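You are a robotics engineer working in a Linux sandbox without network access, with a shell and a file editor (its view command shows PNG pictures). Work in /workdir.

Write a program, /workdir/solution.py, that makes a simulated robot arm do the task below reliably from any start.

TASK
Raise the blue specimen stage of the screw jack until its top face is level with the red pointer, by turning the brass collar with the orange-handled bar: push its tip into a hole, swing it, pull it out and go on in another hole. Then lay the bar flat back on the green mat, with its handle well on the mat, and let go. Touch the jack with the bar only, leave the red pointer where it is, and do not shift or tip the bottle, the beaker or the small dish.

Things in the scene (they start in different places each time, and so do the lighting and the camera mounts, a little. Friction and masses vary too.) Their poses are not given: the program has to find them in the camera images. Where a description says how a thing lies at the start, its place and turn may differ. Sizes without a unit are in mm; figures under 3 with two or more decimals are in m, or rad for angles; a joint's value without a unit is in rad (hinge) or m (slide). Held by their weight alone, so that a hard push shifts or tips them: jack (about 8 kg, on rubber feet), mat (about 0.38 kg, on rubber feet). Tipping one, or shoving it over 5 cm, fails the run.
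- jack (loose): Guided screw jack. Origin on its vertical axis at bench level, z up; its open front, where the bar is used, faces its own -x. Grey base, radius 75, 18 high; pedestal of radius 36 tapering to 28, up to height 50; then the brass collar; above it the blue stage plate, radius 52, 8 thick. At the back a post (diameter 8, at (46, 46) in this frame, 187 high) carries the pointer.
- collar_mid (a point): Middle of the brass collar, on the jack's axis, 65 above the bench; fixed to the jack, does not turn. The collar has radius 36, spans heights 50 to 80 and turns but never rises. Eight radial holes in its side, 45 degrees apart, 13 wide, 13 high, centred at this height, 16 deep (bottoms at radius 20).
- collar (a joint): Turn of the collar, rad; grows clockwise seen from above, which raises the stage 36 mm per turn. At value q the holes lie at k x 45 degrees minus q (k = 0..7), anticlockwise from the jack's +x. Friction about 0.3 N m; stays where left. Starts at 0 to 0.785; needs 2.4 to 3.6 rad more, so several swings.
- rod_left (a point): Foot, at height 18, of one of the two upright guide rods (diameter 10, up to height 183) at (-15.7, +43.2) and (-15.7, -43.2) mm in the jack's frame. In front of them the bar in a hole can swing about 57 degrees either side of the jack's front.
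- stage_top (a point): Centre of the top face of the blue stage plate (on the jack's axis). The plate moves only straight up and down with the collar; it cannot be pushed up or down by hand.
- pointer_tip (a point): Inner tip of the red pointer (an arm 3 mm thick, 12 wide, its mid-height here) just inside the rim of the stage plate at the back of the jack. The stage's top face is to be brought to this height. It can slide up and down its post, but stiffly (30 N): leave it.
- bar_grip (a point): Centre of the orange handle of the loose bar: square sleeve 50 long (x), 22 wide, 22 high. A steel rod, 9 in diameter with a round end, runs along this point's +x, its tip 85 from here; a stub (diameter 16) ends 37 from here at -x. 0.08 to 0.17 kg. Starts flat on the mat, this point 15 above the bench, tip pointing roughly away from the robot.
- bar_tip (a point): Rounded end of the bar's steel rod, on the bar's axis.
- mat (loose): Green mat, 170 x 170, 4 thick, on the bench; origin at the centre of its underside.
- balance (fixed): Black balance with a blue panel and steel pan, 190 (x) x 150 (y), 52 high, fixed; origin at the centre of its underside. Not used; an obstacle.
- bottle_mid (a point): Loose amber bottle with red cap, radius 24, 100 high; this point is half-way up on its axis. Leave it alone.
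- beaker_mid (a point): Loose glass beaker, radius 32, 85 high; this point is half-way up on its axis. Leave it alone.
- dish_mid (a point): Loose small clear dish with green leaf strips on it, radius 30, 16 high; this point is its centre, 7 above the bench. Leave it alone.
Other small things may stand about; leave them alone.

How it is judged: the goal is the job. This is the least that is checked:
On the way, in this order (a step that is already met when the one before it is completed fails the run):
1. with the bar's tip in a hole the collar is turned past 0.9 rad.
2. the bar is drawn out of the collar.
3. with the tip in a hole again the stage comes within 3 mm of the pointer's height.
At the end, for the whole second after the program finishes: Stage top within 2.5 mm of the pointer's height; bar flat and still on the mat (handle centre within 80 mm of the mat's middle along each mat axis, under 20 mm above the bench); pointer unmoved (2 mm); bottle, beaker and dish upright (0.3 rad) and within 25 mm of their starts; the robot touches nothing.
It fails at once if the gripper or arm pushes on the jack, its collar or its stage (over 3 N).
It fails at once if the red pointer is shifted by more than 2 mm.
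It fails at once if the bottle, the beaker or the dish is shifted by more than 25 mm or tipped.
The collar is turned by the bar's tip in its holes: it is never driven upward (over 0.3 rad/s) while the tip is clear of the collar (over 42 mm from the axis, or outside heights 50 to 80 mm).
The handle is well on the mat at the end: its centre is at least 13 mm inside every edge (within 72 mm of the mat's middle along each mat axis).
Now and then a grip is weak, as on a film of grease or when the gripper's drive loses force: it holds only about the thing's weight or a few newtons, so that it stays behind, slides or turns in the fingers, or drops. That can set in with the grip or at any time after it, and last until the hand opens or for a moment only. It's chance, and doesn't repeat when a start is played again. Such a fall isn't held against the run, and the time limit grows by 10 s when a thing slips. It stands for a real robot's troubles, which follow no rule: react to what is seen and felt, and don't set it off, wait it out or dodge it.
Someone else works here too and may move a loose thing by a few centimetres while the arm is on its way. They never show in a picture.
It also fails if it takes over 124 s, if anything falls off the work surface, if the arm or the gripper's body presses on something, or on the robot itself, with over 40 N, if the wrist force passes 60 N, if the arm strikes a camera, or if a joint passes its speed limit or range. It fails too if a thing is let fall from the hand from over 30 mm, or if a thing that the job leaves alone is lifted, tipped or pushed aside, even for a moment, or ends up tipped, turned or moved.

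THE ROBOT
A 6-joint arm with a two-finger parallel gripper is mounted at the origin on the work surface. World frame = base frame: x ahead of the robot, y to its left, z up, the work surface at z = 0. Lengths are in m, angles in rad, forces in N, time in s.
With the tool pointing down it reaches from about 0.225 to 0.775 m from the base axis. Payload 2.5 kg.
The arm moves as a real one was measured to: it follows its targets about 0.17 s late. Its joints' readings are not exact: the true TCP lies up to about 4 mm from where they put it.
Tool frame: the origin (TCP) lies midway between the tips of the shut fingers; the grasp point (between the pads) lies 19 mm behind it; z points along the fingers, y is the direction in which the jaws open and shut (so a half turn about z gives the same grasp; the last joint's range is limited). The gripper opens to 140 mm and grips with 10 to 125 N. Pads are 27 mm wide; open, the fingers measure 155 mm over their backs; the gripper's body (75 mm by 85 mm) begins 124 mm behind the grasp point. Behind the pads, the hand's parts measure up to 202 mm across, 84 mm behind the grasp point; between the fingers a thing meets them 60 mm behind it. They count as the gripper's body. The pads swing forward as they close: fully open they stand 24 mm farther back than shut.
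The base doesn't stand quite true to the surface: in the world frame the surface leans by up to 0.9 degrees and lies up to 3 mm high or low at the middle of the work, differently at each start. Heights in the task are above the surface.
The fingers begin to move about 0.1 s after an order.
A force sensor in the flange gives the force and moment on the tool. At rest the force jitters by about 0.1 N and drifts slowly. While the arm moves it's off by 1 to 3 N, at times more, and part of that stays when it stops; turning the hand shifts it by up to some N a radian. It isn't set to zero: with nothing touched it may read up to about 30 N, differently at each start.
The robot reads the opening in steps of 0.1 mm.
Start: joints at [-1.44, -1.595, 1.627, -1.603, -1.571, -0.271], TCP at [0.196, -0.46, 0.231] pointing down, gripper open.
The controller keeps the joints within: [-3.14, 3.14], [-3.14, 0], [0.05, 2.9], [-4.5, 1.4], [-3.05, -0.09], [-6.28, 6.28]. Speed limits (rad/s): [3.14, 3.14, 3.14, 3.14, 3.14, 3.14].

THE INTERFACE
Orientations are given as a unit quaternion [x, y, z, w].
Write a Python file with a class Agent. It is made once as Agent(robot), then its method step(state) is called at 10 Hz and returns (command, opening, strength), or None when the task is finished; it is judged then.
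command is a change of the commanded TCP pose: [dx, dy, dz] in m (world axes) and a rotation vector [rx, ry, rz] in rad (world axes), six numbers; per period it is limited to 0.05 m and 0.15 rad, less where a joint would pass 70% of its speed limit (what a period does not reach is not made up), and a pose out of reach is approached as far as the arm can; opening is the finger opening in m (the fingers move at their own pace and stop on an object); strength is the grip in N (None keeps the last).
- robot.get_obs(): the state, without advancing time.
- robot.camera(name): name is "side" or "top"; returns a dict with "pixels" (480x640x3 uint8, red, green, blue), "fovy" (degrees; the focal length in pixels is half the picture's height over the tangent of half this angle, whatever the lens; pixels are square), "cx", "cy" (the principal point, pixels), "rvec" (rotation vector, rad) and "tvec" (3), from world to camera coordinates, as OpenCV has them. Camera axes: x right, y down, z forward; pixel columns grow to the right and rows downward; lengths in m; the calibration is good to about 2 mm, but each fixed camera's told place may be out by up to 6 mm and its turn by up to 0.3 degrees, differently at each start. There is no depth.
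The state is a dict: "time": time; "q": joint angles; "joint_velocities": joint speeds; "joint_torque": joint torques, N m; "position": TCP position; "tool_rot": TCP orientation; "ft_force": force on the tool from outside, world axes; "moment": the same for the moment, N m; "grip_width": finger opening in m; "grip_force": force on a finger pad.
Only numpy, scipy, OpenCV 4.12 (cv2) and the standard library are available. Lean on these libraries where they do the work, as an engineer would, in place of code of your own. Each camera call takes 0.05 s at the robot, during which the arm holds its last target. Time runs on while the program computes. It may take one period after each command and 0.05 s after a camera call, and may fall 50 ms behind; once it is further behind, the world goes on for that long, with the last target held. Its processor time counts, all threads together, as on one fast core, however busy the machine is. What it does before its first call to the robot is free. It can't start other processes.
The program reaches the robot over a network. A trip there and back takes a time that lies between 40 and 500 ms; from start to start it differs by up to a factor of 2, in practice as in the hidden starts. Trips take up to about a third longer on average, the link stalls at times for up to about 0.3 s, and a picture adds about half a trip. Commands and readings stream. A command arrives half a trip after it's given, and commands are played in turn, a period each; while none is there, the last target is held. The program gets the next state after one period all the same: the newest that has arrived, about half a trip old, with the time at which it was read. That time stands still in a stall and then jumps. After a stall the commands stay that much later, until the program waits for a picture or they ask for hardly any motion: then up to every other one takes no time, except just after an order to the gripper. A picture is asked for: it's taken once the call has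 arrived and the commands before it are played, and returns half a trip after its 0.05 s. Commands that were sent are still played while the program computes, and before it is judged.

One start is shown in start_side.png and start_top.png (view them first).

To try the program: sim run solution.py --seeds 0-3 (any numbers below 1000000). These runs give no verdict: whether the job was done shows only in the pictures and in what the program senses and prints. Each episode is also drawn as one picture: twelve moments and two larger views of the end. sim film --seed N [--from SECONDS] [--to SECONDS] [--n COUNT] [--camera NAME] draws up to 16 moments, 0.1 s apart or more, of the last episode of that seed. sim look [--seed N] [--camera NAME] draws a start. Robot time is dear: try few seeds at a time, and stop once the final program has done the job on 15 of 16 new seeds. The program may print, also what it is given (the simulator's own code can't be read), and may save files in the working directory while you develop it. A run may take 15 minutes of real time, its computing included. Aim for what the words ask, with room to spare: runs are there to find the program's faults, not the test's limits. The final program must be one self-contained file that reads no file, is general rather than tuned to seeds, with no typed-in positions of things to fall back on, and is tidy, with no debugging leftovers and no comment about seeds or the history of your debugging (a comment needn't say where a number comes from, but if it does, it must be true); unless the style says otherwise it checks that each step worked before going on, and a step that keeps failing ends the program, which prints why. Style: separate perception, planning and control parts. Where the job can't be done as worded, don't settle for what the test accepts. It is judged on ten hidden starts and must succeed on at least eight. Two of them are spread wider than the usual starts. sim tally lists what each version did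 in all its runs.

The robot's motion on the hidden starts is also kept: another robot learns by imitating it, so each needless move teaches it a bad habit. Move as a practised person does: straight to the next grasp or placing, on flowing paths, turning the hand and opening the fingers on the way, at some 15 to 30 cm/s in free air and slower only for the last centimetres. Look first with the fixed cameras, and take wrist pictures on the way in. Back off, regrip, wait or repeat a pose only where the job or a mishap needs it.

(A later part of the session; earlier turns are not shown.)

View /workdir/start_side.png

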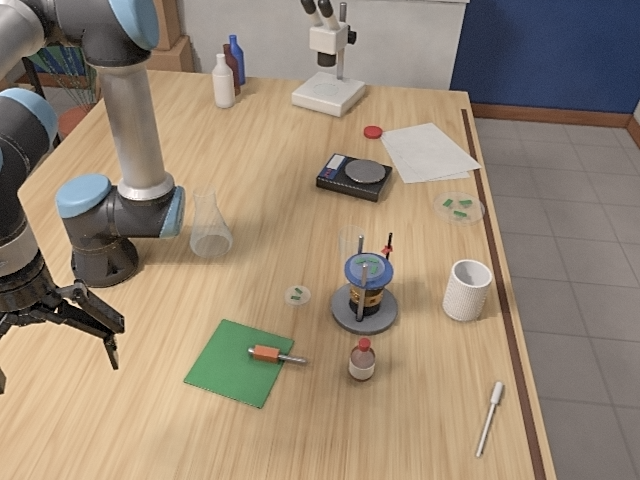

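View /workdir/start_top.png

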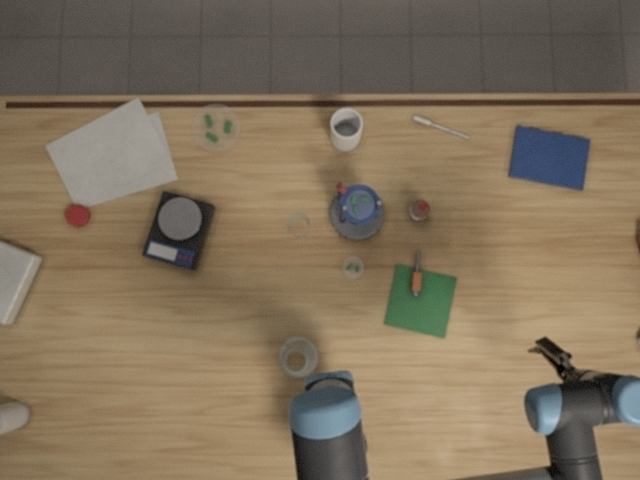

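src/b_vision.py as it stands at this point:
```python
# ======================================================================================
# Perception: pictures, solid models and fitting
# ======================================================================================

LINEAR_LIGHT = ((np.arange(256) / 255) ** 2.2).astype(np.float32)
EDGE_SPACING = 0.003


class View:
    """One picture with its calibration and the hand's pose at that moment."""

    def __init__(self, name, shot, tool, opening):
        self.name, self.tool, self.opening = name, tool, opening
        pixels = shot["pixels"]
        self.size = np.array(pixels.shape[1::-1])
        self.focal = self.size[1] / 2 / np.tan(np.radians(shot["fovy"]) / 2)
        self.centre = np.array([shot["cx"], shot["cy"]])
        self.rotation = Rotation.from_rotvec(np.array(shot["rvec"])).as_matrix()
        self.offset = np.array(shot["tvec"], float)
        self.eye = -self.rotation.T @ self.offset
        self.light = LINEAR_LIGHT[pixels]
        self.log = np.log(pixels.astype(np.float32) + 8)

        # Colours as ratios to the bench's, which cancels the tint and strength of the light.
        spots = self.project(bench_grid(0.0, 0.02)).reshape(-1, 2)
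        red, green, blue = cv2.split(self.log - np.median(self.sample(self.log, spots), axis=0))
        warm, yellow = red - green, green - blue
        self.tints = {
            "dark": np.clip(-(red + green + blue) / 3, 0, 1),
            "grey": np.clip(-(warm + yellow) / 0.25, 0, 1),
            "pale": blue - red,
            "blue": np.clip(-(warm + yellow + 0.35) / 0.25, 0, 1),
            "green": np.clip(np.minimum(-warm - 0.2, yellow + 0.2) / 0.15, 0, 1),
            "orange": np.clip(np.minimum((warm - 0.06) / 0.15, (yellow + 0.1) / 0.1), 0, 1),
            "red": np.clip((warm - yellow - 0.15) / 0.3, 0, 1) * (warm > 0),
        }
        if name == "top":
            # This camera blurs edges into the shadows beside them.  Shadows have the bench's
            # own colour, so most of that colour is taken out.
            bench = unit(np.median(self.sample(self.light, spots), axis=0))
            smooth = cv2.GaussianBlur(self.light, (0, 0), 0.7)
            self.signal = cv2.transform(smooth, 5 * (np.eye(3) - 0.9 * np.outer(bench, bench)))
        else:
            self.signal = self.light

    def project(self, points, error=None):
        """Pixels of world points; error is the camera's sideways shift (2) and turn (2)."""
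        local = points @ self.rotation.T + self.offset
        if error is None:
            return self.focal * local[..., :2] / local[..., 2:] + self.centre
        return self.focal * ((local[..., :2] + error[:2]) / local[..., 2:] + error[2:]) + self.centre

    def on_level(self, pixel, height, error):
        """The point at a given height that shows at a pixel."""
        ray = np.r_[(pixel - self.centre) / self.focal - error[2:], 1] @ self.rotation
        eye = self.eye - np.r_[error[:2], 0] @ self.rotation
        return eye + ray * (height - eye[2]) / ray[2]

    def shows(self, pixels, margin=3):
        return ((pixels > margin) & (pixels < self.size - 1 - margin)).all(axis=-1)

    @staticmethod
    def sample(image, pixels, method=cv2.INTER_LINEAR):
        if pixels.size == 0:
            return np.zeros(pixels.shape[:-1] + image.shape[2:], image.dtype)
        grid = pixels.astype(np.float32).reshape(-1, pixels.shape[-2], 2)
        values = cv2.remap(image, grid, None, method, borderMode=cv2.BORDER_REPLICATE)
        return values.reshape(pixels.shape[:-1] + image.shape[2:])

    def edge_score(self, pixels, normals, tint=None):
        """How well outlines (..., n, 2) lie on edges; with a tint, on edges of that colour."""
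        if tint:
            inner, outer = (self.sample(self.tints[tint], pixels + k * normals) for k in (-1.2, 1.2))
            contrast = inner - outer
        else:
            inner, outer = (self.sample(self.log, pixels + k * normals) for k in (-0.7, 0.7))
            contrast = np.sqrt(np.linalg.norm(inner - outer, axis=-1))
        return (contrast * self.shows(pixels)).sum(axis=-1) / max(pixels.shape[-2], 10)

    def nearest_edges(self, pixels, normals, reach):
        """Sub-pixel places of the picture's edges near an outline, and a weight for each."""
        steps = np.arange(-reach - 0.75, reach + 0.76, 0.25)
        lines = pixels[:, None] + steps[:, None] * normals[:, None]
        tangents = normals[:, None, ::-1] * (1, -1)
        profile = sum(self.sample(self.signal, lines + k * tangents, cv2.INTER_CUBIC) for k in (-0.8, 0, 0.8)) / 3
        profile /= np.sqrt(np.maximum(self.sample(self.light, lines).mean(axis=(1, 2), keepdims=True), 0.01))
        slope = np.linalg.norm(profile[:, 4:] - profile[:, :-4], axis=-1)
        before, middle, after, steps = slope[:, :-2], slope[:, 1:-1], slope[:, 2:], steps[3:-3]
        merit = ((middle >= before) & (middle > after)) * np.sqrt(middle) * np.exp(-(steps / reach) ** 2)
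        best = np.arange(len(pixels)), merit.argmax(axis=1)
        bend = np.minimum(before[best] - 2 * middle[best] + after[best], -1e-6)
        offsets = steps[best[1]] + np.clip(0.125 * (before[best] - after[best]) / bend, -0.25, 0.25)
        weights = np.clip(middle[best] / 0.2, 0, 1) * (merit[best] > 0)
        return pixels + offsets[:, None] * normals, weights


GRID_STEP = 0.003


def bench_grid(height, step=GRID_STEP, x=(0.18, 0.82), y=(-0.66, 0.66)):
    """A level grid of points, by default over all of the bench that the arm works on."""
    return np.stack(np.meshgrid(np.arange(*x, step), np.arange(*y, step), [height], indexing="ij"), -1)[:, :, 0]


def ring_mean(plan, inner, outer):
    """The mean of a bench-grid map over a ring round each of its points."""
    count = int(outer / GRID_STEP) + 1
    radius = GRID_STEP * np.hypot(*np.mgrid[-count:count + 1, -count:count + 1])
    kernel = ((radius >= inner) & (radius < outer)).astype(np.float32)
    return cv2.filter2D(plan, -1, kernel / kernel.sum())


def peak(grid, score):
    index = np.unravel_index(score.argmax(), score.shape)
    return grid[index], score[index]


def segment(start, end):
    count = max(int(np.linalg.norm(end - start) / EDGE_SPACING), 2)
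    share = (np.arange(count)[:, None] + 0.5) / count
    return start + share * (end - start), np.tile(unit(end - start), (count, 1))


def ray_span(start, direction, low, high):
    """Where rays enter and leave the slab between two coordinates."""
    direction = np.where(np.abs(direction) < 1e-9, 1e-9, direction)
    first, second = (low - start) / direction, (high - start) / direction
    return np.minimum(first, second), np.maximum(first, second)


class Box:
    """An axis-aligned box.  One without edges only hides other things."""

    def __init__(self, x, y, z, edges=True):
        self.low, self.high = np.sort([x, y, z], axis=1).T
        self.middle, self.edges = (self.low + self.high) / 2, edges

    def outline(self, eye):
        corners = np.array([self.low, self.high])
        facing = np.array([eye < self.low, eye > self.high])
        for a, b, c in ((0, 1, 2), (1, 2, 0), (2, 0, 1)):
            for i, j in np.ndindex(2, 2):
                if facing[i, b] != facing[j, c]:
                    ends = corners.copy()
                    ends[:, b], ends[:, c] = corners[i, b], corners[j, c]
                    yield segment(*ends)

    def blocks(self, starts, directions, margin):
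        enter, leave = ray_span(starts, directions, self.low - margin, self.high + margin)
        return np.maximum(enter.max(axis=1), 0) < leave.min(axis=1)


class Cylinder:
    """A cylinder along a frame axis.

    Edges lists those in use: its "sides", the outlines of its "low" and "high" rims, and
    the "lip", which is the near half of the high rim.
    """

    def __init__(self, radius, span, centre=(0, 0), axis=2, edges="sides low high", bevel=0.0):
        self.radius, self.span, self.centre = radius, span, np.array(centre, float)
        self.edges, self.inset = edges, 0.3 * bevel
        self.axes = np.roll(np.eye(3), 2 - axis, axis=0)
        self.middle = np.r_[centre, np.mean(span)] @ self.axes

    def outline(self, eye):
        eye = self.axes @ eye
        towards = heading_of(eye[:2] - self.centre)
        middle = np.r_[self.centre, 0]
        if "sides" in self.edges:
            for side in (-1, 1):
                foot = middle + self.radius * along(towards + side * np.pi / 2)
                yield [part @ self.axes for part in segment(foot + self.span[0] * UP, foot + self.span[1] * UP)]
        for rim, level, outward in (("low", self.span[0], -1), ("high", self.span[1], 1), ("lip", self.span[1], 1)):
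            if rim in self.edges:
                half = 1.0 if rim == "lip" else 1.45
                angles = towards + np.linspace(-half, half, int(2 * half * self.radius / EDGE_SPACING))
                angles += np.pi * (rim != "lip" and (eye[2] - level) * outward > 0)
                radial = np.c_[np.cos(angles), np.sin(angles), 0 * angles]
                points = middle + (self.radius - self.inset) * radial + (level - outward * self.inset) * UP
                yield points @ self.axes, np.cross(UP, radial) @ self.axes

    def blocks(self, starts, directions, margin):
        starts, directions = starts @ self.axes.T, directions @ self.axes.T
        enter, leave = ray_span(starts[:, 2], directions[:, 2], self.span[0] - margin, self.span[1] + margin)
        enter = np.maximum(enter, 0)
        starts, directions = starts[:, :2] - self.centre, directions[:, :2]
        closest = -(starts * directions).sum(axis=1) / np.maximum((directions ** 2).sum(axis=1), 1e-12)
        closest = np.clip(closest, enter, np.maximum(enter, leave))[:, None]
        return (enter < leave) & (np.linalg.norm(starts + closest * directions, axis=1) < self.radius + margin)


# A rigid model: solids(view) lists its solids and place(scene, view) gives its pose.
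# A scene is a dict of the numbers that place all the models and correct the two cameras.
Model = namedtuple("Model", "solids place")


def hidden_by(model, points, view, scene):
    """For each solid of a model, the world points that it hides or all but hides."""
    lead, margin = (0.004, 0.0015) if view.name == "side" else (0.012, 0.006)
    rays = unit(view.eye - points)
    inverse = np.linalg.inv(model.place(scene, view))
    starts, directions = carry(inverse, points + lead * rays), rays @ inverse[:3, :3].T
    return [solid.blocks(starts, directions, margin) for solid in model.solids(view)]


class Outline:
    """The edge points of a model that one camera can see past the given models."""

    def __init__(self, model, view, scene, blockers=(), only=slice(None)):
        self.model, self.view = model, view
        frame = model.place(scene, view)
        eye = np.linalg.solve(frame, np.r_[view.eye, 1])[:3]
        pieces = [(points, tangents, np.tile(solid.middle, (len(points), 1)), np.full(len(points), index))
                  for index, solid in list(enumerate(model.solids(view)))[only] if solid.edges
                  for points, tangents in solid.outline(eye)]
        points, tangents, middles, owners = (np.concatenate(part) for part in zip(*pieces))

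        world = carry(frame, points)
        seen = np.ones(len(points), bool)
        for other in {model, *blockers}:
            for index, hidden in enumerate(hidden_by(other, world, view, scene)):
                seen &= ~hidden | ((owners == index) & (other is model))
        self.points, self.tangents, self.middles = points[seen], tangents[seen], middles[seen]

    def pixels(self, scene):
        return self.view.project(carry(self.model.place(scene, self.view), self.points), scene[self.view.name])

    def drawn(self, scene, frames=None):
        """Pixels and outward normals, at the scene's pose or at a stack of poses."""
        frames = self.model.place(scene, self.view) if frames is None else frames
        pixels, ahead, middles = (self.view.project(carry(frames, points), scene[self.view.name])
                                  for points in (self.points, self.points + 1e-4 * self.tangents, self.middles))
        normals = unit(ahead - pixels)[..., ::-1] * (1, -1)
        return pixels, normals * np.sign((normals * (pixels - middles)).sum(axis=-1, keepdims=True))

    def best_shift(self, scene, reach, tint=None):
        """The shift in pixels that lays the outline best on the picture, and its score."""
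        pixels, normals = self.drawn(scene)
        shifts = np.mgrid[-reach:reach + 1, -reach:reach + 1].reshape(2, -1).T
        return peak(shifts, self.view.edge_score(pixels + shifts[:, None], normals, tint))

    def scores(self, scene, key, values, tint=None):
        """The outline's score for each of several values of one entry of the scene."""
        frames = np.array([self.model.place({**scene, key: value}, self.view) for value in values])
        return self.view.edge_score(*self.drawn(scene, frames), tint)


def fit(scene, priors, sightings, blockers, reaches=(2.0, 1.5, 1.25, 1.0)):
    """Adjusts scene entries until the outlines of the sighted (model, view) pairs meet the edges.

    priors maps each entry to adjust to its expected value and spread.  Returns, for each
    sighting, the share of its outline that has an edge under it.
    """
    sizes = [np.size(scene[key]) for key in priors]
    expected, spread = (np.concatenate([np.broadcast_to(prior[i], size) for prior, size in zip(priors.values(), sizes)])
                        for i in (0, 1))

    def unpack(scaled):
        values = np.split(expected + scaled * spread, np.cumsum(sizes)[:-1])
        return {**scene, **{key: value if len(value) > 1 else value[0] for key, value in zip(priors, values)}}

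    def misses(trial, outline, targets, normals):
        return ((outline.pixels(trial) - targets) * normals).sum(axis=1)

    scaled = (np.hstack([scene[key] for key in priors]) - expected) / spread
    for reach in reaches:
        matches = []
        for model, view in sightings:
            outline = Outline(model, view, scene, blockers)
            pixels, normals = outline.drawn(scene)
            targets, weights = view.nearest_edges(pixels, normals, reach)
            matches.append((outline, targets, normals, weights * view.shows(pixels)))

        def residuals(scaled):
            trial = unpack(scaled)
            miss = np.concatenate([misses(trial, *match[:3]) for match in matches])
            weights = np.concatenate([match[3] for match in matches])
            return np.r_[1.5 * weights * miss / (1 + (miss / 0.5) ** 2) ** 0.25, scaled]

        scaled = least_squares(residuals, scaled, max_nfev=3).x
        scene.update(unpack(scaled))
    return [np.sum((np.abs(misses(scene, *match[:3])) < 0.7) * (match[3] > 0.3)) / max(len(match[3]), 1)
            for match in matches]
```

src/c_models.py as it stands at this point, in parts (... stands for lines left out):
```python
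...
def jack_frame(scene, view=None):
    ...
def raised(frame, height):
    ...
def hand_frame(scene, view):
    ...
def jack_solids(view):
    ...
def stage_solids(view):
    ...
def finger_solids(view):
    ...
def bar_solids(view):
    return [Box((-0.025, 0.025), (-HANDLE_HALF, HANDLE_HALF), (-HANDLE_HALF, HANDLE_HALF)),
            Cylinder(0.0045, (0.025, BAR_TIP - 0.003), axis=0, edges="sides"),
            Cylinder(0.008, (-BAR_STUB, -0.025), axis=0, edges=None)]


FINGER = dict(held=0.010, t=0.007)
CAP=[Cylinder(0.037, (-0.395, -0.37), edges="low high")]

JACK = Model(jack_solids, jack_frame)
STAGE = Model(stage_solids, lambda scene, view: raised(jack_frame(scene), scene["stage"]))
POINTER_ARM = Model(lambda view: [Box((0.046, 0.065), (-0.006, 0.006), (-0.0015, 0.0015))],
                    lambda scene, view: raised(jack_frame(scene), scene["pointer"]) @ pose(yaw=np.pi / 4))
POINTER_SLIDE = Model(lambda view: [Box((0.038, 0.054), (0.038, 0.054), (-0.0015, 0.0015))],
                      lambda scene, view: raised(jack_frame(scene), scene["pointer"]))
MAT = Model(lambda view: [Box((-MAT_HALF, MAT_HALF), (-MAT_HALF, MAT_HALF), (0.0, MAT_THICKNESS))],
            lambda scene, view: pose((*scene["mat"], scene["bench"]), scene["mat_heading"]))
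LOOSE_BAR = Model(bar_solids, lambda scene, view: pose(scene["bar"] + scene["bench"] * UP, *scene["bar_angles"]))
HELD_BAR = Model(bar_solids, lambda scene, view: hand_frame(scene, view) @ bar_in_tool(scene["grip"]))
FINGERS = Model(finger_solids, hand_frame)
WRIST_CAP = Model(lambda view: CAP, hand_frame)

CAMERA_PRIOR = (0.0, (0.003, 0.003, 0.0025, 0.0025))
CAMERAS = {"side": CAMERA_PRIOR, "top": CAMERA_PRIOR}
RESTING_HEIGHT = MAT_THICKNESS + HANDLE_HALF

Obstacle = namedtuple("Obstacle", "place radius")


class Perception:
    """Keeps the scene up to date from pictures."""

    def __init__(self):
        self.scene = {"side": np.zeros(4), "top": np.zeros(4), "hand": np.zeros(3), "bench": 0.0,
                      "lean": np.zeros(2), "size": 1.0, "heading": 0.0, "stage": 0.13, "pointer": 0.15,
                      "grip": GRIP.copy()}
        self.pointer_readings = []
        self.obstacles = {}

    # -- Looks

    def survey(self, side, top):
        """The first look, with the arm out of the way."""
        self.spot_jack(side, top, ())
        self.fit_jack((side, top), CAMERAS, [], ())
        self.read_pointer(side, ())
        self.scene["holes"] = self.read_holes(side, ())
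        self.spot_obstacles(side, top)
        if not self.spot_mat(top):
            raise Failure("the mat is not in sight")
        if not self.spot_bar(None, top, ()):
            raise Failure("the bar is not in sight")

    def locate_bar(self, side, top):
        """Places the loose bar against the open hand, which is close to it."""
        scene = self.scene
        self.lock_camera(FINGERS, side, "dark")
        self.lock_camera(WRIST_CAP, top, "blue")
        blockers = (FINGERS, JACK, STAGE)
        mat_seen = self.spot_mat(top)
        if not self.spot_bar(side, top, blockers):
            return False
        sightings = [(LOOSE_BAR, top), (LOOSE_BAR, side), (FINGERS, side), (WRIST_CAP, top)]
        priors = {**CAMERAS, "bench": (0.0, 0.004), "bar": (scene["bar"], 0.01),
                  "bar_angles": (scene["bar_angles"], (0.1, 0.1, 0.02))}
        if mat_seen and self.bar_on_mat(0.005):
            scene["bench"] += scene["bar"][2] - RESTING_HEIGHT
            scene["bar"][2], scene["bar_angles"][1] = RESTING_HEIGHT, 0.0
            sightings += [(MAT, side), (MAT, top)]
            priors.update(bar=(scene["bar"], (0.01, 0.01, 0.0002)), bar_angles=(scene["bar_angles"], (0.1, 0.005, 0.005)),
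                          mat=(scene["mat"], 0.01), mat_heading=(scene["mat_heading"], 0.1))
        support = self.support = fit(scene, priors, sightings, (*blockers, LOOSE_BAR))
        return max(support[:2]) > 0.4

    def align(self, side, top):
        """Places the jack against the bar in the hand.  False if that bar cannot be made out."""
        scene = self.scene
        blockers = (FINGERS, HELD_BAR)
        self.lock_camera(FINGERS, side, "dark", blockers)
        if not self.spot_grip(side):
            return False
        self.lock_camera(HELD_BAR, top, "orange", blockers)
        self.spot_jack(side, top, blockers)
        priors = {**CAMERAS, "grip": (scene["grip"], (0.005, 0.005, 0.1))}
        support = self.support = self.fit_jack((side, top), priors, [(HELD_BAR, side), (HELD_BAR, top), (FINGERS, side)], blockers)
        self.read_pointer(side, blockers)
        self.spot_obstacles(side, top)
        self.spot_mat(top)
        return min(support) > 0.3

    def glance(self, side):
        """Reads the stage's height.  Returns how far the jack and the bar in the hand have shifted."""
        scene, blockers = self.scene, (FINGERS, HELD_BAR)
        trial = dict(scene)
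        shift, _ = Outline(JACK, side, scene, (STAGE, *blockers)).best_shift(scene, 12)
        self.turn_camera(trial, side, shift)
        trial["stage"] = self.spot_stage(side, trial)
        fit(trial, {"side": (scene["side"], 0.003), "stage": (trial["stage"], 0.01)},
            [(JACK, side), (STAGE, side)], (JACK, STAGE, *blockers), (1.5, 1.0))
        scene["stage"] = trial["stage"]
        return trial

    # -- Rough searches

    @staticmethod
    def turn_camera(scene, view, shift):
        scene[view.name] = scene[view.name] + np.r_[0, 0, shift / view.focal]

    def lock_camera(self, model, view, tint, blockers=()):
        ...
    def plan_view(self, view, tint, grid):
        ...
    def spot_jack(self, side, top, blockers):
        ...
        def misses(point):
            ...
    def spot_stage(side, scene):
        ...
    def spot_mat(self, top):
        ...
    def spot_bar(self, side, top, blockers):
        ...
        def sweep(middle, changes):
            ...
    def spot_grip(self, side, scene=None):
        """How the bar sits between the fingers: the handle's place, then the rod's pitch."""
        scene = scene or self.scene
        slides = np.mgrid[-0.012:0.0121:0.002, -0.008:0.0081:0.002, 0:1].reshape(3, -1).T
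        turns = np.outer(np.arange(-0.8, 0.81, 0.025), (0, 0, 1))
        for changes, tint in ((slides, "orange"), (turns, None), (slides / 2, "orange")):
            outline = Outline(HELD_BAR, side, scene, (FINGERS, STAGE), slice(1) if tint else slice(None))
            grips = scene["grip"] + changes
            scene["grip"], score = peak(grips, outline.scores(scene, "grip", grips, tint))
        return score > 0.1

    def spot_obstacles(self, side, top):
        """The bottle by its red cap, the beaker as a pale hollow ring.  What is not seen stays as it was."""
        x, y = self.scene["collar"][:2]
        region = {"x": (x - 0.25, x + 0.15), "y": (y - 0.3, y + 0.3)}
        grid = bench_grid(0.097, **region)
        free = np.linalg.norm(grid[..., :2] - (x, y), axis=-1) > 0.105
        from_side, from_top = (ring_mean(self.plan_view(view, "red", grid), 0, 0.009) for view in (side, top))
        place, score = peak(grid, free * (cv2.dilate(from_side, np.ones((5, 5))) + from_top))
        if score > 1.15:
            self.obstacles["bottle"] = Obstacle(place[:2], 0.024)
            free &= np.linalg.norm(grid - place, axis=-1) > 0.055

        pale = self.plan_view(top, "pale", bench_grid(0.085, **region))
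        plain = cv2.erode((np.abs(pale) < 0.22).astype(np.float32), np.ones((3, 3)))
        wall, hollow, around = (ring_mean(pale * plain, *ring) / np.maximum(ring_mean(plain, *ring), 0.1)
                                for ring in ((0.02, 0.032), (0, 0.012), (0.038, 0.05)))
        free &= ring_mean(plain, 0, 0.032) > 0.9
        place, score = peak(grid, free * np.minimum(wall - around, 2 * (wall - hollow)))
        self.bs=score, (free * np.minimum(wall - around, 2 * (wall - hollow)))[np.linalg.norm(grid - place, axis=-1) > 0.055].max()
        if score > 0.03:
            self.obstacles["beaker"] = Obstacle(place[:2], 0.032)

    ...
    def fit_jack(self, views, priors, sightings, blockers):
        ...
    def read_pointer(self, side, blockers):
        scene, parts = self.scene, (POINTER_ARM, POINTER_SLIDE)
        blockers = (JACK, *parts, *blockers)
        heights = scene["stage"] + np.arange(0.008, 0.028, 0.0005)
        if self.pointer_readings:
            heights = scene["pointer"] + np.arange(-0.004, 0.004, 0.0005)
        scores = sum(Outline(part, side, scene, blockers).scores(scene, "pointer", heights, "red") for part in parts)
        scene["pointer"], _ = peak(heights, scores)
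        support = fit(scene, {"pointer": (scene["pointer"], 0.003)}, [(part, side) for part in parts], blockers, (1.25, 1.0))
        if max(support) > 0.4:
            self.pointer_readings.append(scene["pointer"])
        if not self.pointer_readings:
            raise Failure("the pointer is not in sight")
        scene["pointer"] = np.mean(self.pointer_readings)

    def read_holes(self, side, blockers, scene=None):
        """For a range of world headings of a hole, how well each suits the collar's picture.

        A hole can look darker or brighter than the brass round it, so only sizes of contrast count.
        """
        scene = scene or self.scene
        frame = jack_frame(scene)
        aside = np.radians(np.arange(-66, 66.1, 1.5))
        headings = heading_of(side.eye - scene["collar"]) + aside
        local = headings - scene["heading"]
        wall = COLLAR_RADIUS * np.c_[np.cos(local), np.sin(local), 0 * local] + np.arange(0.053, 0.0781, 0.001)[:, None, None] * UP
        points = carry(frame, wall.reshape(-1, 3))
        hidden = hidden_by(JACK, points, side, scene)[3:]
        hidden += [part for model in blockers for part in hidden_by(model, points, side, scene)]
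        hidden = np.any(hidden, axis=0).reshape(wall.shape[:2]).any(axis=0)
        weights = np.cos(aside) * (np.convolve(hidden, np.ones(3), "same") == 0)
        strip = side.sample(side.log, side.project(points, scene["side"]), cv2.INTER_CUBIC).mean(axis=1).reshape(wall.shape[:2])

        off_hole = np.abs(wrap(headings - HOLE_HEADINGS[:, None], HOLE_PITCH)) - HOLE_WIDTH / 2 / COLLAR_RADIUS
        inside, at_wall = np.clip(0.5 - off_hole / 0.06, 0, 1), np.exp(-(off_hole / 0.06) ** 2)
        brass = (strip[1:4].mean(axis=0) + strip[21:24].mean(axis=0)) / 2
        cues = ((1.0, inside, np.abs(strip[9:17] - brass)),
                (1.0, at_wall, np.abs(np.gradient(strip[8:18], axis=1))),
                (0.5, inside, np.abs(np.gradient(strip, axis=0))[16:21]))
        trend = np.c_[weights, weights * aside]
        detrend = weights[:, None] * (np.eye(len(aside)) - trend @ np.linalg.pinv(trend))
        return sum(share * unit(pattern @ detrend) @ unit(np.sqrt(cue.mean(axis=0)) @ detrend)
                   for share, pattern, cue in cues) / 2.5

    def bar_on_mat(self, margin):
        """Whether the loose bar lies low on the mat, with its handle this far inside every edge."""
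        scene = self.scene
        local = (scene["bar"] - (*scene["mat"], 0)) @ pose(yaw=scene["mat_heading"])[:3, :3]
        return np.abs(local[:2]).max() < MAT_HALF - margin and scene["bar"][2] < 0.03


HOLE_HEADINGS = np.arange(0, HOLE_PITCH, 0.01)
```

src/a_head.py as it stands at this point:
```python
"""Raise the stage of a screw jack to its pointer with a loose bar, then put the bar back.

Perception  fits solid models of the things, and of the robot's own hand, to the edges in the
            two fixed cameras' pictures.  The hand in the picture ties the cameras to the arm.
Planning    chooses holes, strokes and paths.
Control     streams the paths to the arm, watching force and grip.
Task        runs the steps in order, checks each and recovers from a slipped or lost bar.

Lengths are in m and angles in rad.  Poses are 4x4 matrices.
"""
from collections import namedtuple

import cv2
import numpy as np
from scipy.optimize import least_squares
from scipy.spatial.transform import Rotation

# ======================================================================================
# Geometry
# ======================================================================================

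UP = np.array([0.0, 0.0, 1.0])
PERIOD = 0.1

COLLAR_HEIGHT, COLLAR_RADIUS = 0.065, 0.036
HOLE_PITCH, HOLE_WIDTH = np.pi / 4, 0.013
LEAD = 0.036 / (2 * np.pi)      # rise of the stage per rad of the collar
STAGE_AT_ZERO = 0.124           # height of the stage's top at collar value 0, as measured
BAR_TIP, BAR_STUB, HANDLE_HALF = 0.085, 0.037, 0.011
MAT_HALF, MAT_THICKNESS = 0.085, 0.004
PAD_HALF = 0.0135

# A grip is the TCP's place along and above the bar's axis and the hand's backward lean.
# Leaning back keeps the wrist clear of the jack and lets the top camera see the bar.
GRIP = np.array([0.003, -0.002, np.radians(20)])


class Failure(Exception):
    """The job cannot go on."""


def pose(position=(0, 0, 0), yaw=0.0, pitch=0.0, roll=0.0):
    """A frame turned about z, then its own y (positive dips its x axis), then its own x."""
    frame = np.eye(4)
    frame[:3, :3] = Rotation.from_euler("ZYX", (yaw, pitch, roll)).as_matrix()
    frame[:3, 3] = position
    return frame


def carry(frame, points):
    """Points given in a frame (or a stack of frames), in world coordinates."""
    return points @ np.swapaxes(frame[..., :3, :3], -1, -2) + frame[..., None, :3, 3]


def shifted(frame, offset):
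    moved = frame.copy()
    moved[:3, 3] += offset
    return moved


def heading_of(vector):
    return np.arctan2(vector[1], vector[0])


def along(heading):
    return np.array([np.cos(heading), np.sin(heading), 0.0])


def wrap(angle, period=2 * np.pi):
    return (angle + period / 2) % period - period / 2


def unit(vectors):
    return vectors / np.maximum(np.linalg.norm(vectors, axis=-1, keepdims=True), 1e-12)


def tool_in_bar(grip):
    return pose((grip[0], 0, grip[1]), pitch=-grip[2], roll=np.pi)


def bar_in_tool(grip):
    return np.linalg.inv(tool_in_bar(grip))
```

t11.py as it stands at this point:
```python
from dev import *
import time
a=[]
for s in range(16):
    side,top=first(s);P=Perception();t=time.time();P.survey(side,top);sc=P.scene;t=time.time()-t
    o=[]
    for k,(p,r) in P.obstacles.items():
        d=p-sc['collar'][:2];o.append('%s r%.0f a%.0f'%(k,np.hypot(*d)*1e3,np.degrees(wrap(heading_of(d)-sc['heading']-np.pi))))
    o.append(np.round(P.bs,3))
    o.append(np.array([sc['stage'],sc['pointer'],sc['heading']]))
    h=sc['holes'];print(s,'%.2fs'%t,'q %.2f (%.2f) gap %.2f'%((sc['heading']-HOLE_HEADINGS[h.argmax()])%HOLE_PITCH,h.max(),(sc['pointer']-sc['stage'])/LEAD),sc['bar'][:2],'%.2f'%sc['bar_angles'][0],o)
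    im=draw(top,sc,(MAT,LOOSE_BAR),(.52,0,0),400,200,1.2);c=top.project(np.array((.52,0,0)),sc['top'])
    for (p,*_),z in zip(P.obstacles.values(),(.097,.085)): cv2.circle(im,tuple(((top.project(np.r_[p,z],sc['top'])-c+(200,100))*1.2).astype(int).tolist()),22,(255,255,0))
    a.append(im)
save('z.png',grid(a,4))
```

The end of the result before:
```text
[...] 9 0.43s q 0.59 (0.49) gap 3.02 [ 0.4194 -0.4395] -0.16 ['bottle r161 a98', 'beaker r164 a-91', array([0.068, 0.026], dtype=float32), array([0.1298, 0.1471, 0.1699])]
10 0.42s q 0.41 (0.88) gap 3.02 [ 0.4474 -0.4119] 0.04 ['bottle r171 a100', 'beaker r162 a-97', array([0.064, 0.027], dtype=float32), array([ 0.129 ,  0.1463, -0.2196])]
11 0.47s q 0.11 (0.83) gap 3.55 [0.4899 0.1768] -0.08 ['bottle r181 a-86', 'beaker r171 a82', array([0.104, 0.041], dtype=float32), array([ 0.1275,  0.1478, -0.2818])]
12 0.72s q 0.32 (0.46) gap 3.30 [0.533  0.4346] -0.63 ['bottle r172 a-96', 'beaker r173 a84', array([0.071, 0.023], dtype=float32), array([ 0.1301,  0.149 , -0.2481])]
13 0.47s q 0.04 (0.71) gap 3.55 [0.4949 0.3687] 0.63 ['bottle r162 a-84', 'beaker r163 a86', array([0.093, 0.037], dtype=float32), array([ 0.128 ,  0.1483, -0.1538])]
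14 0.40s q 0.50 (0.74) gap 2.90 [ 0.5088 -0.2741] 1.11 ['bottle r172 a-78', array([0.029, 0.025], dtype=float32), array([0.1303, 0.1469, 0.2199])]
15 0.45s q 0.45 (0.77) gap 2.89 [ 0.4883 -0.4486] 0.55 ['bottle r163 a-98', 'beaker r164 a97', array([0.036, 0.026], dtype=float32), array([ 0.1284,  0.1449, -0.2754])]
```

```bash
cd /workdir; python3 - <<'E'
s=open('src/b_vision.py').read()
s=s.replace("def fit(scene, priors, sightings, blockers, reaches=(2.0, 1.5, 1.25, 1.0)):","def fit(scene, priors, sightings, blockers, reach=2.0):")
s=s.replace('''    for reach in reaches:
        matches = []
''','''    for _ in range(8):
        matches, before = [], dict(scene)
''')
s=s.replace('''        scene.update(unpack(scaled))
''','''        scene.update(unpack(scaled))
        moved = np.concatenate([misses(scene, *match[:3]) - misses(before, *match[:3]) for match in matches])
        if reach <= 1.25 and np.abs(moved).max(initial=0) < 0.08:
            break
        reach = max(reach - 0.5, 1.25)
''')
open('src/b_vision.py','w').write(s)
s=open('src/c_models.py').read()
s=s.replace("blockers, (1.25, 1.0))","blockers, 1.25)")
s=s.replace("        self.bs=score, (free * np.minimum(wall - around, 2 * (wall - hollow)))[np.linalg.norm(grid - place, axis=-1) > 0.055].max()\n","").replace("score > 0.03:","score > 0.045:")
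s=s.replace('''self.scene["holes"] = self.read_holes(side, ())''','''self.read_holes(side, ())''')
s=s.replace('''        self.read_pointer(side, blockers)
''','''        self.read_pointer(side, blockers)
        self.read_holes(side, blockers)
''')
i=s.index('    def glance');j=s.index('    # -- Rough')
s=s[:i]+'''    def glance(self, side, expected_hole):
        """Reads the stage and the holes.  Returns how far the jack and the bar's tip have shifted."""
        scene, blockers = self.scene, (FINGERS, HELD_BAR)
        trial = dict(scene)
        shift, _ = Outline(JACK, side, scene, (STAGE, *blockers)).best_shift(scene, 12)
        self.turn_camera(trial, side, shift)
        trial["stage"] = self.spot_stage(side, trial)
        fit(trial, {"side": (scene["side"], 0.003), "stage": (trial["stage"], 0.01)},
            [(JACK, side), (STAGE, side)], (JACK, STAGE, *blockers), 1.5)
        pixels = [side.project(scene["collar"], state["side"]) for state in (scene, trial)]
        jack_shift = np.linalg.norm(pixels[1] - pixels[0]) * np.linalg.norm(side.eye - scene["collar"]) / side.focal
        scene["stage"] = trial["stage"]
        self.read_holes(side, blockers, expected_hole)

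        trial = dict(scene)
        if not self.spot_grip(side, trial):
            return jack_shift, np.inf
        self.support = fit(trial, {"hand": (0.0, 0.001), "grip": (trial["grip"], (0.005, 0.005, 0.1))},
            [(HELD_BAR, side), (FINGERS, side)], (JACK, STAGE, *blockers))
        self.trial = trial
        tips = [bar_in_tool(state["grip"]) @ (BAR_TIP, 0, 0, 1) for state in (scene, trial)]
        return jack_shift, np.linalg.norm(tips[1] - tips[0])

    def inspect_mat(self, top):
        """Whether the bar, as seen from above, lies well on the mat."""
        self.spot_mat(top)
        return self.spot_bar(None, top, (FINGERS,)) and self.bar_on_mat(0.022)

'''+s[j:]
s=s.replace('''    def read_holes(self, side, blockers, scene=None):
        """For a range of world headings of a hole, how well each suits the collar's picture.
''','''    def read_holes(self, side, blockers, expected=None):
        """The world heading of a hole, from the collar's wall unrolled into a strip.
''').replace("        scene = scene or self.scene\n        frame","        scene = self.scene\n        frame")
s=s.replace("        off_hole = np.abs(wrap(headings - HOLE_HEADINGS","        candidates = np.arange(0, HOLE_PITCH, 0.01)\n        off_hole = np.abs(wrap(headings - candidates")
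s=s.replace('''        return sum(share * unit(pattern @ detrend) @ unit(np.sqrt(cue.mean(axis=0)) @ detrend)
                   for share, pattern, cue in cues) / 2.5
''','''        scores = sum(share * unit(pattern @ detrend) @ unit(np.sqrt(cue.mean(axis=0)) @ detrend)
                     for share, pattern, cue in cues)
        self.raw = peak(candidates, scores)
        if expected is not None:
            scores -= (wrap(candidates - expected, HOLE_PITCH) / 0.06) ** 2
        scene["hole"], _ = peak(candidates, scores)
''').replace("\n\nHOLE_HEADINGS = np.arange(0, HOLE_PITCH, 0.01)\n","")
open('src/c_models.py','w').write(s)
s=open('src/a_head.py').read()
s=s.replace("from scipy.optimize","from scipy.interpolate import BSpline\nfrom scipy.optimize").replace("STAGE_AT_ZERO = 0.124           # height of the stage's top at collar value 0, as measured\n","")
open('src/a_head.py','w').write(s)
E
cat > src/d_plan.py <<'E'
# ======================================================================================
# Planning
# ======================================================================================
# A hand pose is (x, y, z, yaw, lean) of the TCP; a path is one hand pose per period.

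TRAVEL_SPEED, SWING_SPEED, ACCELERATION = 0.28, 0.18, 0.5
CARRY_HEIGHT = 0.13             # passes over the bottle and the beaker
HOVER_DISTANCE = 0.065
OPENING = 0.046

# Distances of the bar's tip from the jack's axis.
TIP_FAR, TIP_CLEAR, TIP_SEATED = 0.100, 0.054, 0.025
SWING_LIMIT = np.radians(50)    # either side of the front, short of the guide rods
BACKLASH = 0.07                 # how far the collar trails the bar that turns it
LEVEL_ENOUGH = 0.0006


def hand_pose(hand):
    return pose(hand[:3], hand[3], -hand[4], np.pi)


def hand_on_bar(position, yaw, grip, pitch=0.0):
    """The hand pose that has a given grip on a bar."""
    return np.r_[(pose(position, yaw, pitch) @ tool_in_bar(grip))[:3, 3], yaw, grip[2] - pitch]


def backed_off(hand, distance):
    """The hand pose drawn back along the fingers."""
    return hand - distance * np.r_[hand_pose(hand)[:3, 2], 0, 0]


def at_height(hand, height):
    return np.r_[hand[:2], height, hand[3:]]


def smooth_path(corners, speed=TRAVEL_SPEED, limit=None, to_hands=np.asarray):
    """A path that rounds off the corners, within limits on speed and acceleration.

    limit(points, distance to go) gives further speed limits along the way.
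    """
    degree = min(2, len(corners) - 1)
    knots = np.r_[np.zeros(degree), np.linspace(0, 1, len(corners) - degree + 1), np.ones(degree)]
    points = BSpline(knots, np.array(corners), degree)(np.linspace(0, 1, 400))
    hands = to_hands(points)
    moves = np.diff(hands, axis=0) * (1, 1, 1, 0.18, 0.3)
    steps = np.linalg.norm(moves, axis=1) + 1e-9
    travelled = np.r_[0, np.cumsum(steps)]
    bend = np.linalg.norm(np.diff(unit(moves), axis=0), axis=1) / steps[1:]
    speeds = np.r_[0, np.clip(np.sqrt(2 * ACCELERATION / (bend + 1e-9)), 0.02, speed), 0]
    if limit:
        speeds = np.minimum(speeds, limit(points, travelled[-1] - travelled))
    speeds = np.sqrt((speeds ** 2 + 2 * ACCELERATION * np.abs(travelled - travelled[:, None])).min(axis=1))
    times = np.r_[0, np.cumsum(2 * steps / (speeds[1:] + speeds[:-1]))]
    ticks = np.linspace(0, times[-1], int(np.ceil(times[-1] / PERIOD)) + 1)[1:]
    return np.stack([np.interp(ticks, times, column) for column in hands.T], axis=1)


def gentle_end(points, to_go):
    return 0.008 + 2.2 * to_go


def hand_clearance(hand, scene, obstacles):
    """The least room between the half-open hand and the jack or the things that stand near it."""
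    back = np.arange(0, 0.2, 0.01)
    half_x = np.where(back > 0.14, 0.04, 0.018)
    half_y = np.minimum(OPENING / 2 + 0.012 + 0.7 * np.maximum(back - 0.045, 0), 0.075)
    points = carry(hand_pose(hand), np.vstack([np.c_[i * half_x, j * half_y, -back]
                                               for i in (-1, 0, 1) for j in (-1, -0.5, 0, 0.5, 1)]))
    axis = scene["collar"][:2]
    cylinders = [(axis, 0.075, 0.018), (axis, 0.055, 0.187), *((*thing, 0.1) for thing in obstacles.values())]
    return min(np.maximum(np.linalg.norm(points[:, :2] - place, axis=1) - radius, points[:, 2] - top).min()
               for place, radius, top in cylinders)


def plan_grasp(scene, obstacles):
    """The grip and hand pose for the loose bar: the usual grip, or the nearest with room for the hand."""
    yaw, pitch, _ = scene["bar_angles"]
    options = []
    for lean in GRIP[2] * np.array([1, 0.5, 0, -0.75]):
        for slide in (0, -0.008, 0.008):
            grip = np.array([GRIP[0] + slide, GRIP[1] + PAD_HALF * (abs(np.sin(lean)) - np.sin(GRIP[2])), lean])
            hand = hand_on_bar(scene["bar"] + scene["bench"] * UP, wrap(yaw), grip, pitch)
            room = min(hand_clearance(backed_off(hand, back), scene, obstacles) for back in (0, 0.03))
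            if room > 0.008:
                return grip, hand
            options.append((room, grip, hand))
    room, grip, hand = max(options, key=lambda option: option[0])
    if room < 0.002:
        raise Failure("there is no room for the hand round the bar")
    return grip, hand


def plan_approach(start, hover):
    """From anywhere above the bench's things to just short of a grasp."""
    above = backed_off(hover, (0.22 - hover[2]) / np.cos(hover[4]))
    if np.linalg.norm(start[:2] - hover[:2]) < 0.06:
        return smooth_path([start, hover])
    rise = [at_height(start, 0.2)] if start[2] < 0.19 else []
    return smooth_path([start, *rise, above + 0.3 * at_height(start - above, 0), above, hover])


def swing_window(scene, obstacles):
    """The lowest and highest heading of the bar at which the hand clears rods, bottle and beaker."""
    limit = SWING_LIMIT if len(obstacles) == 2 else np.radians(47.5)
    low, high = -limit, limit
    for place, radius in obstacles.values():
        offset = scene["collar"][:2] - place
        bearing, distance = wrap(heading_of(offset) - scene["heading"]), np.linalg.norm(offset)
        berth = np.arcsin(min((radius + 0.034) / distance, 1))
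        if distance < 0.27 and bearing > 0:
            high = min(high, bearing - berth)
        elif distance < 0.27:
            low = max(low, bearing + berth)
    if high - low < HOLE_PITCH + 2 * BACKLASH:
        raise Failure("the bottle and the beaker leave no room to swing the bar")
    return scene["heading"] + low, scene["heading"] + high


def plan_stroke(hole, window, remaining, may_finish):
    """The heading at which the bar goes in, and how far it then turns the collar."""
    low, high = window
    start = high - (high - hole) % HOLE_PITCH
    if not may_finish:
        return start, min(start - low - BACKLASH, remaining - 0.8)
    if remaining < 0:
        return start - HOLE_PITCH * (start - remaining + BACKLASH > high), remaining
    if start - HOLE_PITCH - remaining - BACKLASH > low:
        start -= HOLE_PITCH
    return start, min(start - low - BACKLASH, remaining)


class JackPaths:
    """Paths with the bar in hand, laid out round the jack's axis so that they never cross it.

    A station is (heading from the TCP to the axis, distance from the axis, z, yaw, lean).
    """

    def __init__(self, scene):
        self.collar, self.front, self.grip = scene["collar"], scene["heading"], scene["grip"]

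    def hands(self, stations):
        around, distance = stations[:, 0], stations[:, 1:2]
        return np.c_[self.collar[:2] - distance * np.c_[np.cos(around), np.sin(around)], stations[:, 2:]]

    def station(self, hand):
        offset = self.collar[:2] - hand[:2]
        return np.r_[heading_of(offset), np.linalg.norm(offset), hand[2:]]

    def aimed(self, heading, tip, rise=0.0):
        """The station with the bar level and pointing at the axis, its tip that far from it."""
        return np.array([heading, tip + BAR_TIP - self.grip[0], self.collar[2] + self.grip[1] + rise, heading, self.grip[2]])

    def tip_distance(self, hand):
        return self.station(hand)[1] - BAR_TIP + self.grip[0]

    def path(self, start, stations, speed=TRAVEL_SPEED, limit=None):
        return smooth_path([self.station(start), *stations], speed, limit, self.hands)

    def arch(self, outer, inner):
        """Corners of the way over the bottle and the beaker, from a place on the bench to the jack's front."""
        outer = np.r_[outer[0], max(outer[1], 0.17), outer[2:]]
        gate = self.front + np.clip(outer[0] - self.front, -0.8, 0.8)
        share = np.clip((gate - outer[0]) / (inner[0] - outer[0] + 1e-9), 0.3, 0.9)
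        return [at_height(outer, max(0.09, outer[2])),
                at_height(outer + 0.1 * (inner - outer), CARRY_HEIGHT + 0.005),
                at_height(outer + share * (inner - outer), CARRY_HEIGHT + 0.005)]

    def to_jack(self, start, heading):
        """To the place in front of the jack where both cameras see the bar well."""
        goal = self.aimed(np.clip(heading, self.front - 0.4, min(self.front + 0.5, 0.55)), TIP_FAR, 0.015)
        return self.path(start, [*self.arch(self.station(start), goal), goal])

    def to_mat(self, start, goal):
        here, goal = self.station(start), self.station(goal)
        here[1] = max(here[1], TIP_FAR + BAR_TIP)
        back = [here] if self.tip_distance(start) < 0.075 else []
        return self.path(start, [*back, *self.arch(goal, here)[::-1], goal], limit=gentle_end)

    def into_hole(self, start, heading):
        """Creeps while the tip enters the hole's mouth."""
        mouth = self.aimed(heading, COLLAR_RADIUS)[1]
        lead_in = [self.aimed(heading, 0.06)] if self.tip_distance(start) > 0.07 else []
        return self.path(start, [*lead_in, self.aimed(heading, 0.046), self.aimed(heading, 0.04), self.aimed(heading, TIP_SEATED)], 0.15,
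                         lambda points, to_go: np.interp(points[:, 1] - mouth, (-0.008, -0.004, 0.001, 0.04), (0.02, 0.007, 0.007, 0.15)))

    def swing(self, start, heading):
        return self.path(start, [self.aimed(heading, TIP_SEATED)], SWING_SPEED)

    def out_of_hole(self, start, heading, onward):
        """Straight out along the hole, then on through further stations."""
        mouth = self.aimed(heading, COLLAR_RADIUS)[1]
        return self.path(start, [self.aimed(heading, 0.029), self.aimed(heading, 0.04), self.aimed(heading, TIP_CLEAR + 0.004), *onward],
                         limit=lambda points, to_go: np.interp(points[:, 1] - mouth, (0, 0.015), (0.05, TRAVEL_SPEED)))


E
cat > src/e_control.py <<'E'
# ======================================================================================
# Control
# ======================================================================================

GRIP_STRENGTH = 100


class Mishap(Exception):
    """Something went wrong that a fresh grasp can put right."""


class Arm:
    """Streams paths to the robot.  Its motions are generators that yield one command per period."""

    def __init__(self, robot, state):
        self.robot, self.state = robot, state
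        self.target = self.measured()
        self.frame = self.tool()
        self.opening, self.strength = state["grip_width"], GRIP_STRENGTH
        self.holding = False
        self.tare()

    def tool(self):
        frame = pose(self.state["position"])
        frame[:3, :3] = Rotation.from_quat(self.state["tool_rot"]).as_matrix()
        return frame

    def measured(self):
        yaw, pitch, _ = Rotation.from_quat(self.state["tool_rot"]).as_euler("ZYX")
        return np.r_[self.state["position"], yaw, -pitch]

    def tare(self):
        self.zero = np.array(self.state["ft_force"])

    def force(self):
        """The force on the hand: along the bar, to its left and up."""
        return (self.state["ft_force"] - self.zero) @ pose(yaw=self.measured()[3])[:3, :3]

    def has_bar(self):
        return 0.011 < self.state["grip_width"] < 0.034

    def grips_firmly(self):
        return self.has_bar() and self.state["grip_force"] > 0.4 * self.strength

    def command(self, hand):
        frame = hand_pose(hand)
        turn = Rotation.from_matrix(frame[:3, :3] @ self.frame[:3, :3].T).as_rotvec()
        change = np.r_[frame[:3, 3] - self.frame[:3, 3], turn]
        self.target, self.frame = np.array(hand), frame
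        return change, self.opening, self.strength

    def check_grip(self):
        if self.holding and not self.grips_firmly():
            self.holding = False
            raise Mishap("the grip has gone weak" if self.has_bar() else "the bar has left the fingers")

    def hold(self, periods):
        for _ in range(periods):
            yield self.command(self.target)

    def wait_for(self, condition, periods):
        for _ in range(periods):
            if condition():
                return True
            yield self.command(self.target)
        return condition()

    def follow(self, path, stop=None, ready=None, offset=None):
        """Plays a path.  Returns False if stop() cut it short.

        The hand waits before a pose until ready(pose); offset() is added to each pose.
        """
        for hand in path:
            for _ in range(20):
                self.check_grip()
                if stop and stop():
                    return False
                if not ready or ready(hand):
                    break
                yield self.command(self.target)
            else:
                return False
            yield self.command(hand + (offset() if offset else 0))
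        return True

    def look(self, *names):
        """Takes pictures once the arm has come to rest."""
        yield from self.hold(2)
        views = []
        for name in names:
            shot = self.robot.camera(name)
            self.state = self.robot.get_obs()
            views.append(View(name, shot, self.tool(), self.state["grip_width"]))
        self.tare()
        return views


E
cat > src/f_task.py <<'E'
# ======================================================================================
# Task
# ======================================================================================

class Task:
    def __init__(self, arm):
        self.arm = arm
        self.eyes = Perception()
        self.scene = self.eyes.scene
        self.turned = 0.0
        self.level = False

    def run(self):
        arm = self.arm
        self.eyes.survey(*(yield from arm.look("side", "top")))
        for _ in range(5):
            try:
                yield from self.pick_up()
                if not self.level:
                    yield from self.raise_stage()
                yield from self.put_down()
                if self.eyes.inspect_mat(*(yield from arm.look("top"))):
                    return
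                raise Mishap("the bar is not well on the mat")
            except Mishap as mishap:
                print(f"{arm.state['time']:.1f} s: {mishap}")
                raise Failure("x")
        raise Failure("the bar keeps getting away")

    def pick_up(self):
        arm, scene = self.arm, self.scene
        arm.opening = OPENING
        for _ in range(4):
            _, planned = plan_grasp(scene, self.eyes.obstacles)
            yield from arm.follow(plan_approach(arm.target, backed_off(planned, HOVER_DISTANCE)))
            if self.eyes.locate_bar(*(yield from arm.look("top", "side"))[::-1]):
                scene["grip"], grasp = plan_grasp(scene, self.eyes.obstacles)
                break
        else:
            raise Failure("the bar cannot be made out under the hand")
        path = smooth_path([arm.target, backed_off(grasp, 0.045), backed_off(grasp, 0.03), grasp], 0.15, gentle_end)
        yield from arm.follow(path)
        arm.opening = 0.0
        yield from arm.hold(3)
        if not (yield from arm.wait_for(arm.grips_firmly, 12)):
            raise Mishap("the fingers have not got a firm hold of the bar")
        arm.holding = True

    def remaining(self):
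        return (self.scene["pointer"] - self.scene["stage"]) / LEAD

    def next_stroke(self, hole, remaining):
        return plan_stroke(hole, swing_window(self.scene, self.eyes.obstacles), remaining, self.turned > 1.0)

    def raise_stage(self):
        arm, scene = self.arm, self.scene
        heading, _ = self.next_stroke(scene["hole"], self.remaining())
        yield from arm.follow(JackPaths(scene).to_jack(arm.target, heading))
        yield from self.align()
        heading, turn = self.next_stroke(scene["hole"], self.remaining())
        for _ in range(8):
            heading = yield from self.insert(heading)
            yield from self.swing(heading, turn)
            self.turned += turn
            hole, expected = heading - turn, self.remaining() - turn
            paths = JackPaths(scene)
            if abs(expected) * LEAD < LEVEL_ENOUGH:
                onward = [paths.aimed(hole, 0.085, 0.015)]
            else:
                heading, _ = self.next_stroke(hole, expected)
                onward = [paths.aimed(heading, TIP_CLEAR + 0.004), paths.aimed(heading, TIP_CLEAR - 0.002)]
            yield from arm.follow(paths.out_of_hole(arm.target, hole, onward))
            shifts = self.eyes.glance(*(yield from arm.look("side")), hole)
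            print("glance", np.round(shifts, 4), "exp %.2f got %.2f" % (expected, self.remaining()), "hole %.3f %.2f" % (wrap(self.eyes.raw[0] - hole, HOLE_PITCH), self.eyes.raw[1]), self.eyes.trial["grip"], self.eyes.trial["hand"], np.round(self.eyes.support, 2))
            if abs(self.remaining()) * LEAD < 2 * LEVEL_ENOUGH:
                self.level = True
                return
            heading, turn = self.next_stroke(heading + wrap(scene["hole"] - heading, HOLE_PITCH), self.remaining())
        raise Failure("the stage does not come level with the pointer")

    def align(self):
        ok = self.eyes.align(*(yield from self.arm.look("top", "side"))[::-1])
        print("align", ok, self.scene["grip"], self.scene["collar"], np.round(self.eyes.support, 2), "rem %.2f" % self.remaining(), self.eyes.raw)
        if not ok:
            raise Mishap("the bar cannot be made out in the hand")

    def insert(self, heading):
        arm, scene = self.arm, self.scene
        searches = iter((0.26, -0.52, 0.26))
        for _ in range(7):
            paths = JackPaths(scene)

            def ready(hand):
                reached = paths.tip_distance(arm.measured())
                return reached < 0.033 or paths.tip_distance(hand) > min(reached, 0.037) - 0.0035

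            def blocked():
                return arm.force()[0] < -7 or np.linalg.norm(arm.force()) > 20

            if (yield from arm.follow(paths.into_hole(arm.target, heading), blocked, ready)):
                return heading
            force = arm.force()
            print("blocked", force, paths.tip_distance(arm.measured()))
            yield from arm.follow(paths.path(arm.target, [paths.aimed(heading, 0.042)]))
            yield from arm.hold(5)
            raise Mishap("blocked")
        raise Failure("the bar finds no hole")

    def swing(self, heading, turn):
        arm = self.arm
        path = JackPaths(self.scene).swing(arm.target, heading - turn - np.sign(turn) * BACKLASH)
        if not (yield from arm.follow(path, lambda: np.linalg.norm(arm.force()) > 35)):
            raise Mishap("the swing met too much force")

    def put_down(self):
        arm, scene = self.arm, self.scene
        yaw = np.clip(arm.target[3], -0.35, 0.35)
        place = np.r_[scene["mat"], scene["bench"] + RESTING_HEIGHT + 0.0015] - 0.015 * along(yaw)
        yield from arm.follow(JackPaths(scene).to_mat(arm.target, hand_on_bar(place, yaw, scene["grip"])))
        arm.holding = False
        yield from arm.hold(2)
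        arm.opening = OPENING
        yield from arm.hold(3)
        yield from arm.follow(smooth_path([arm.target, backed_off(arm.target, HOVER_DISTANCE + 0.01)]))


class Agent:
    def __init__(self, robot):
        self.robot = robot
        self.arm = self.commands = None

    def step(self, state):
        if self.arm is None:
            self.arm = Arm(self.robot, state)
            self.task = Task(self.arm)
            self.commands = self.task.run()
        self.arm.state = state
        try:
            return next(self.commands, None)
        except Failure as failure:
            print(f"Stopped: {failure}")
            return None
E
cat > src/z_rec.py <<'E'


import pickle, copy, time as _time, traceback
np.set_printoptions(precision=4,suppress=True,linewidth=200)
_Base=Agent
class _Rob:
    def __init__(s,r): s.r=r; s.shots=[]
    def camera(s,n):
        d=s.r.camera(n); s.shots.append([n,d,None]); return d
    def get_obs(s):
        o=s.r.get_obs(); s.shots[-1][2]=o; return o
CALLS=[]
def _wrap(name):
    f=getattr(Perception,name)
    def g(self,*a):
        c=dict(name=name,n=len(ROB.shots),before=copy.deepcopy(self.__dict__),args=[x.name if isinstance(x,View) else x for x in a]);CALLS.append(c);t=_time.process_time()
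        r=f(self,*a);c.update(after=copy.deepcopy(self.scene),result=r,cpu=_time.process_time()-t)
        c['before']['obstacles']={k:tuple(v) for k,v in c['before']['obstacles'].items()}
        return r
    setattr(Perception,name,g)
for _n in('survey','locate_bar','align','glance','inspect_mat','search_bar','measure_grip'):
    if hasattr(Perception,_n): _wrap(_n)
class Agent(_Base):
    def __init__(s,r):
        global ROB
        ROB=_Rob(r); super().__init__(ROB); s.log=[]
    def step(s,st):
        try: c=super().step(st)
        except Exception: traceback.print_exc(file=__import__('sys').stdout); c=None
        g=s.commands; names=[]
        while g is not None and hasattr(g,'gi_code'): names.append(g.gi_code.co_name); g=g.gi_yieldfrom
        s.log.append(dict(st,target=s.arm.target.copy(),tag='/'.join(names[1:]),F=s.arm.force(),open=s.arm.opening))
        if c is None:
            key='%08d'%(abs(ROB.shots[0][1]['tvec'][0])*1e8); print('KEY',key)
            for k in CALLS: k['before']['obstacles']={a:tuple(v) for a,v in k['before']['obstacles'].items()}
            pickle.dump((s.log,ROB.shots,CALLS),open('/workdir/runs/k%s.pkl'%key,'wb'))
        return c
E
mkdir -p runs; cat > go.sh <<'E'
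#!/bin/bash
cd /workdir; cat src/[a-f]_*.py > solution.py; cat solution.py $2 src/z_rec.py > trial.py
sim run trial.py --seeds $1 > run.log 2>&1
python3 - <<'P'
import re,os
t=open('run.log').read()
for m in re.finditer(r'seed (\d+): (?:(?!seed \d+:).)*?KEY (\d+)',t,re.S): os.replace('runs/k%s.pkl'%m[2],'runs/r%s.pkl'%m[1])
print('\n'.join(l.replace("(forces smoothed over 0.04 s; joint_speed as a share of its limit)","") for l in t.splitlines() if 'KEY' not in l and 'printed:' not in l))
P
E
chmod +x go.sh; sed -i 's/o.append(np.round(P.bs,3))/pass/; s/h=sc\[.holes.\];//; s/HOLE_HEADINGS\[h.argmax()\]/sc["hole"]/; s/h.max()/P.raw[1]/' t11.py; python3 t11.py | cut -c1-40,110-; ./go.sh 4
```

```text
0 0.55s q 0.64 (2.03) gap 2.94 [0.5231 00.1461, -0.2925])]
1 0.55s q 0.43 (2.26) gap 3.07 [ 0.5216   0.1471, -0.2883])]
2 0.33s q 0.41 (1.25) gap 3.03 [0.3942 0 0.1472, -0.253 ])]
3 0.51s q 0.10 (1.78) gap 3.24 [ 0.3824  0.1453, 0.05  ])]
4 0.40s q 0.48 (2.17) gap 3.32 [0.4737 0 0.1492, -0.255 ])]
5 0.48s q 0.05 (1.49) gap 3.37 [0.3874 0
6 0.54s q 0.00 (1.99) gap 2.72 [ 0.4958 ,  0.1469, -0.0806])]
7 0.47s q 0.25 (2.06) gap 3.39 [ 0.4148 
8 0.43s q 0.49 (1.67) gap 3.07 [ 0.5234 0.1466, 0.2328])]
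9 0.46s q 0.59 (1.23) gap 3.02 [ 0.4194  0.1471, 0.17  ])]
10 0.41s q 0.41 (2.21) gap 3.03 [ 0.44761,  0.1465, -0.2179])]
11 0.42s q 0.11 (2.08) gap 3.73 [0.4899   0.1489, -0.2817])]
12 0.38s q 0.32 (1.15) gap 3.33 [0.5329   0.1489, -0.247 ])]
13 0.50s q 0.04 (1.76) gap 3.56 [0.495   0.1484, -0.1536])]
14 0.40s q 0.50 (1.85) gap 2.88 [ 0.5089
15 0.49s q 0.45 (1.93) gap 2.89 [ 0.4884)]
seed 4: ran (25.42 s, 1.62 s of it while the program computed)
  peaks : {'wrist_N': 21.0, 'joint_speed': 0.66}
    align True [-0.0065 -0.0093  0.4765] [ 0.6338 -0.074   0.0703] [0.72 0.52 0.58] rem 3.41 (np.float64(0.04), np.float64(2.153911587663285))
    glance [0.     0.0037] exp 2.31 got 2.10 hole -0.203 2.05 [-0.0097 -0.0021  0.4232] [-0.0004 -0.001  -0.0008] [0.75 0.69]
    blocked [-9.8705  0.5204  1.7896] 0.03539421301573384
    23.8 s: blocked
    Stopped: x
seed 4 drawn, picture: /workdir/pics/film_18_4.png
1 run
```

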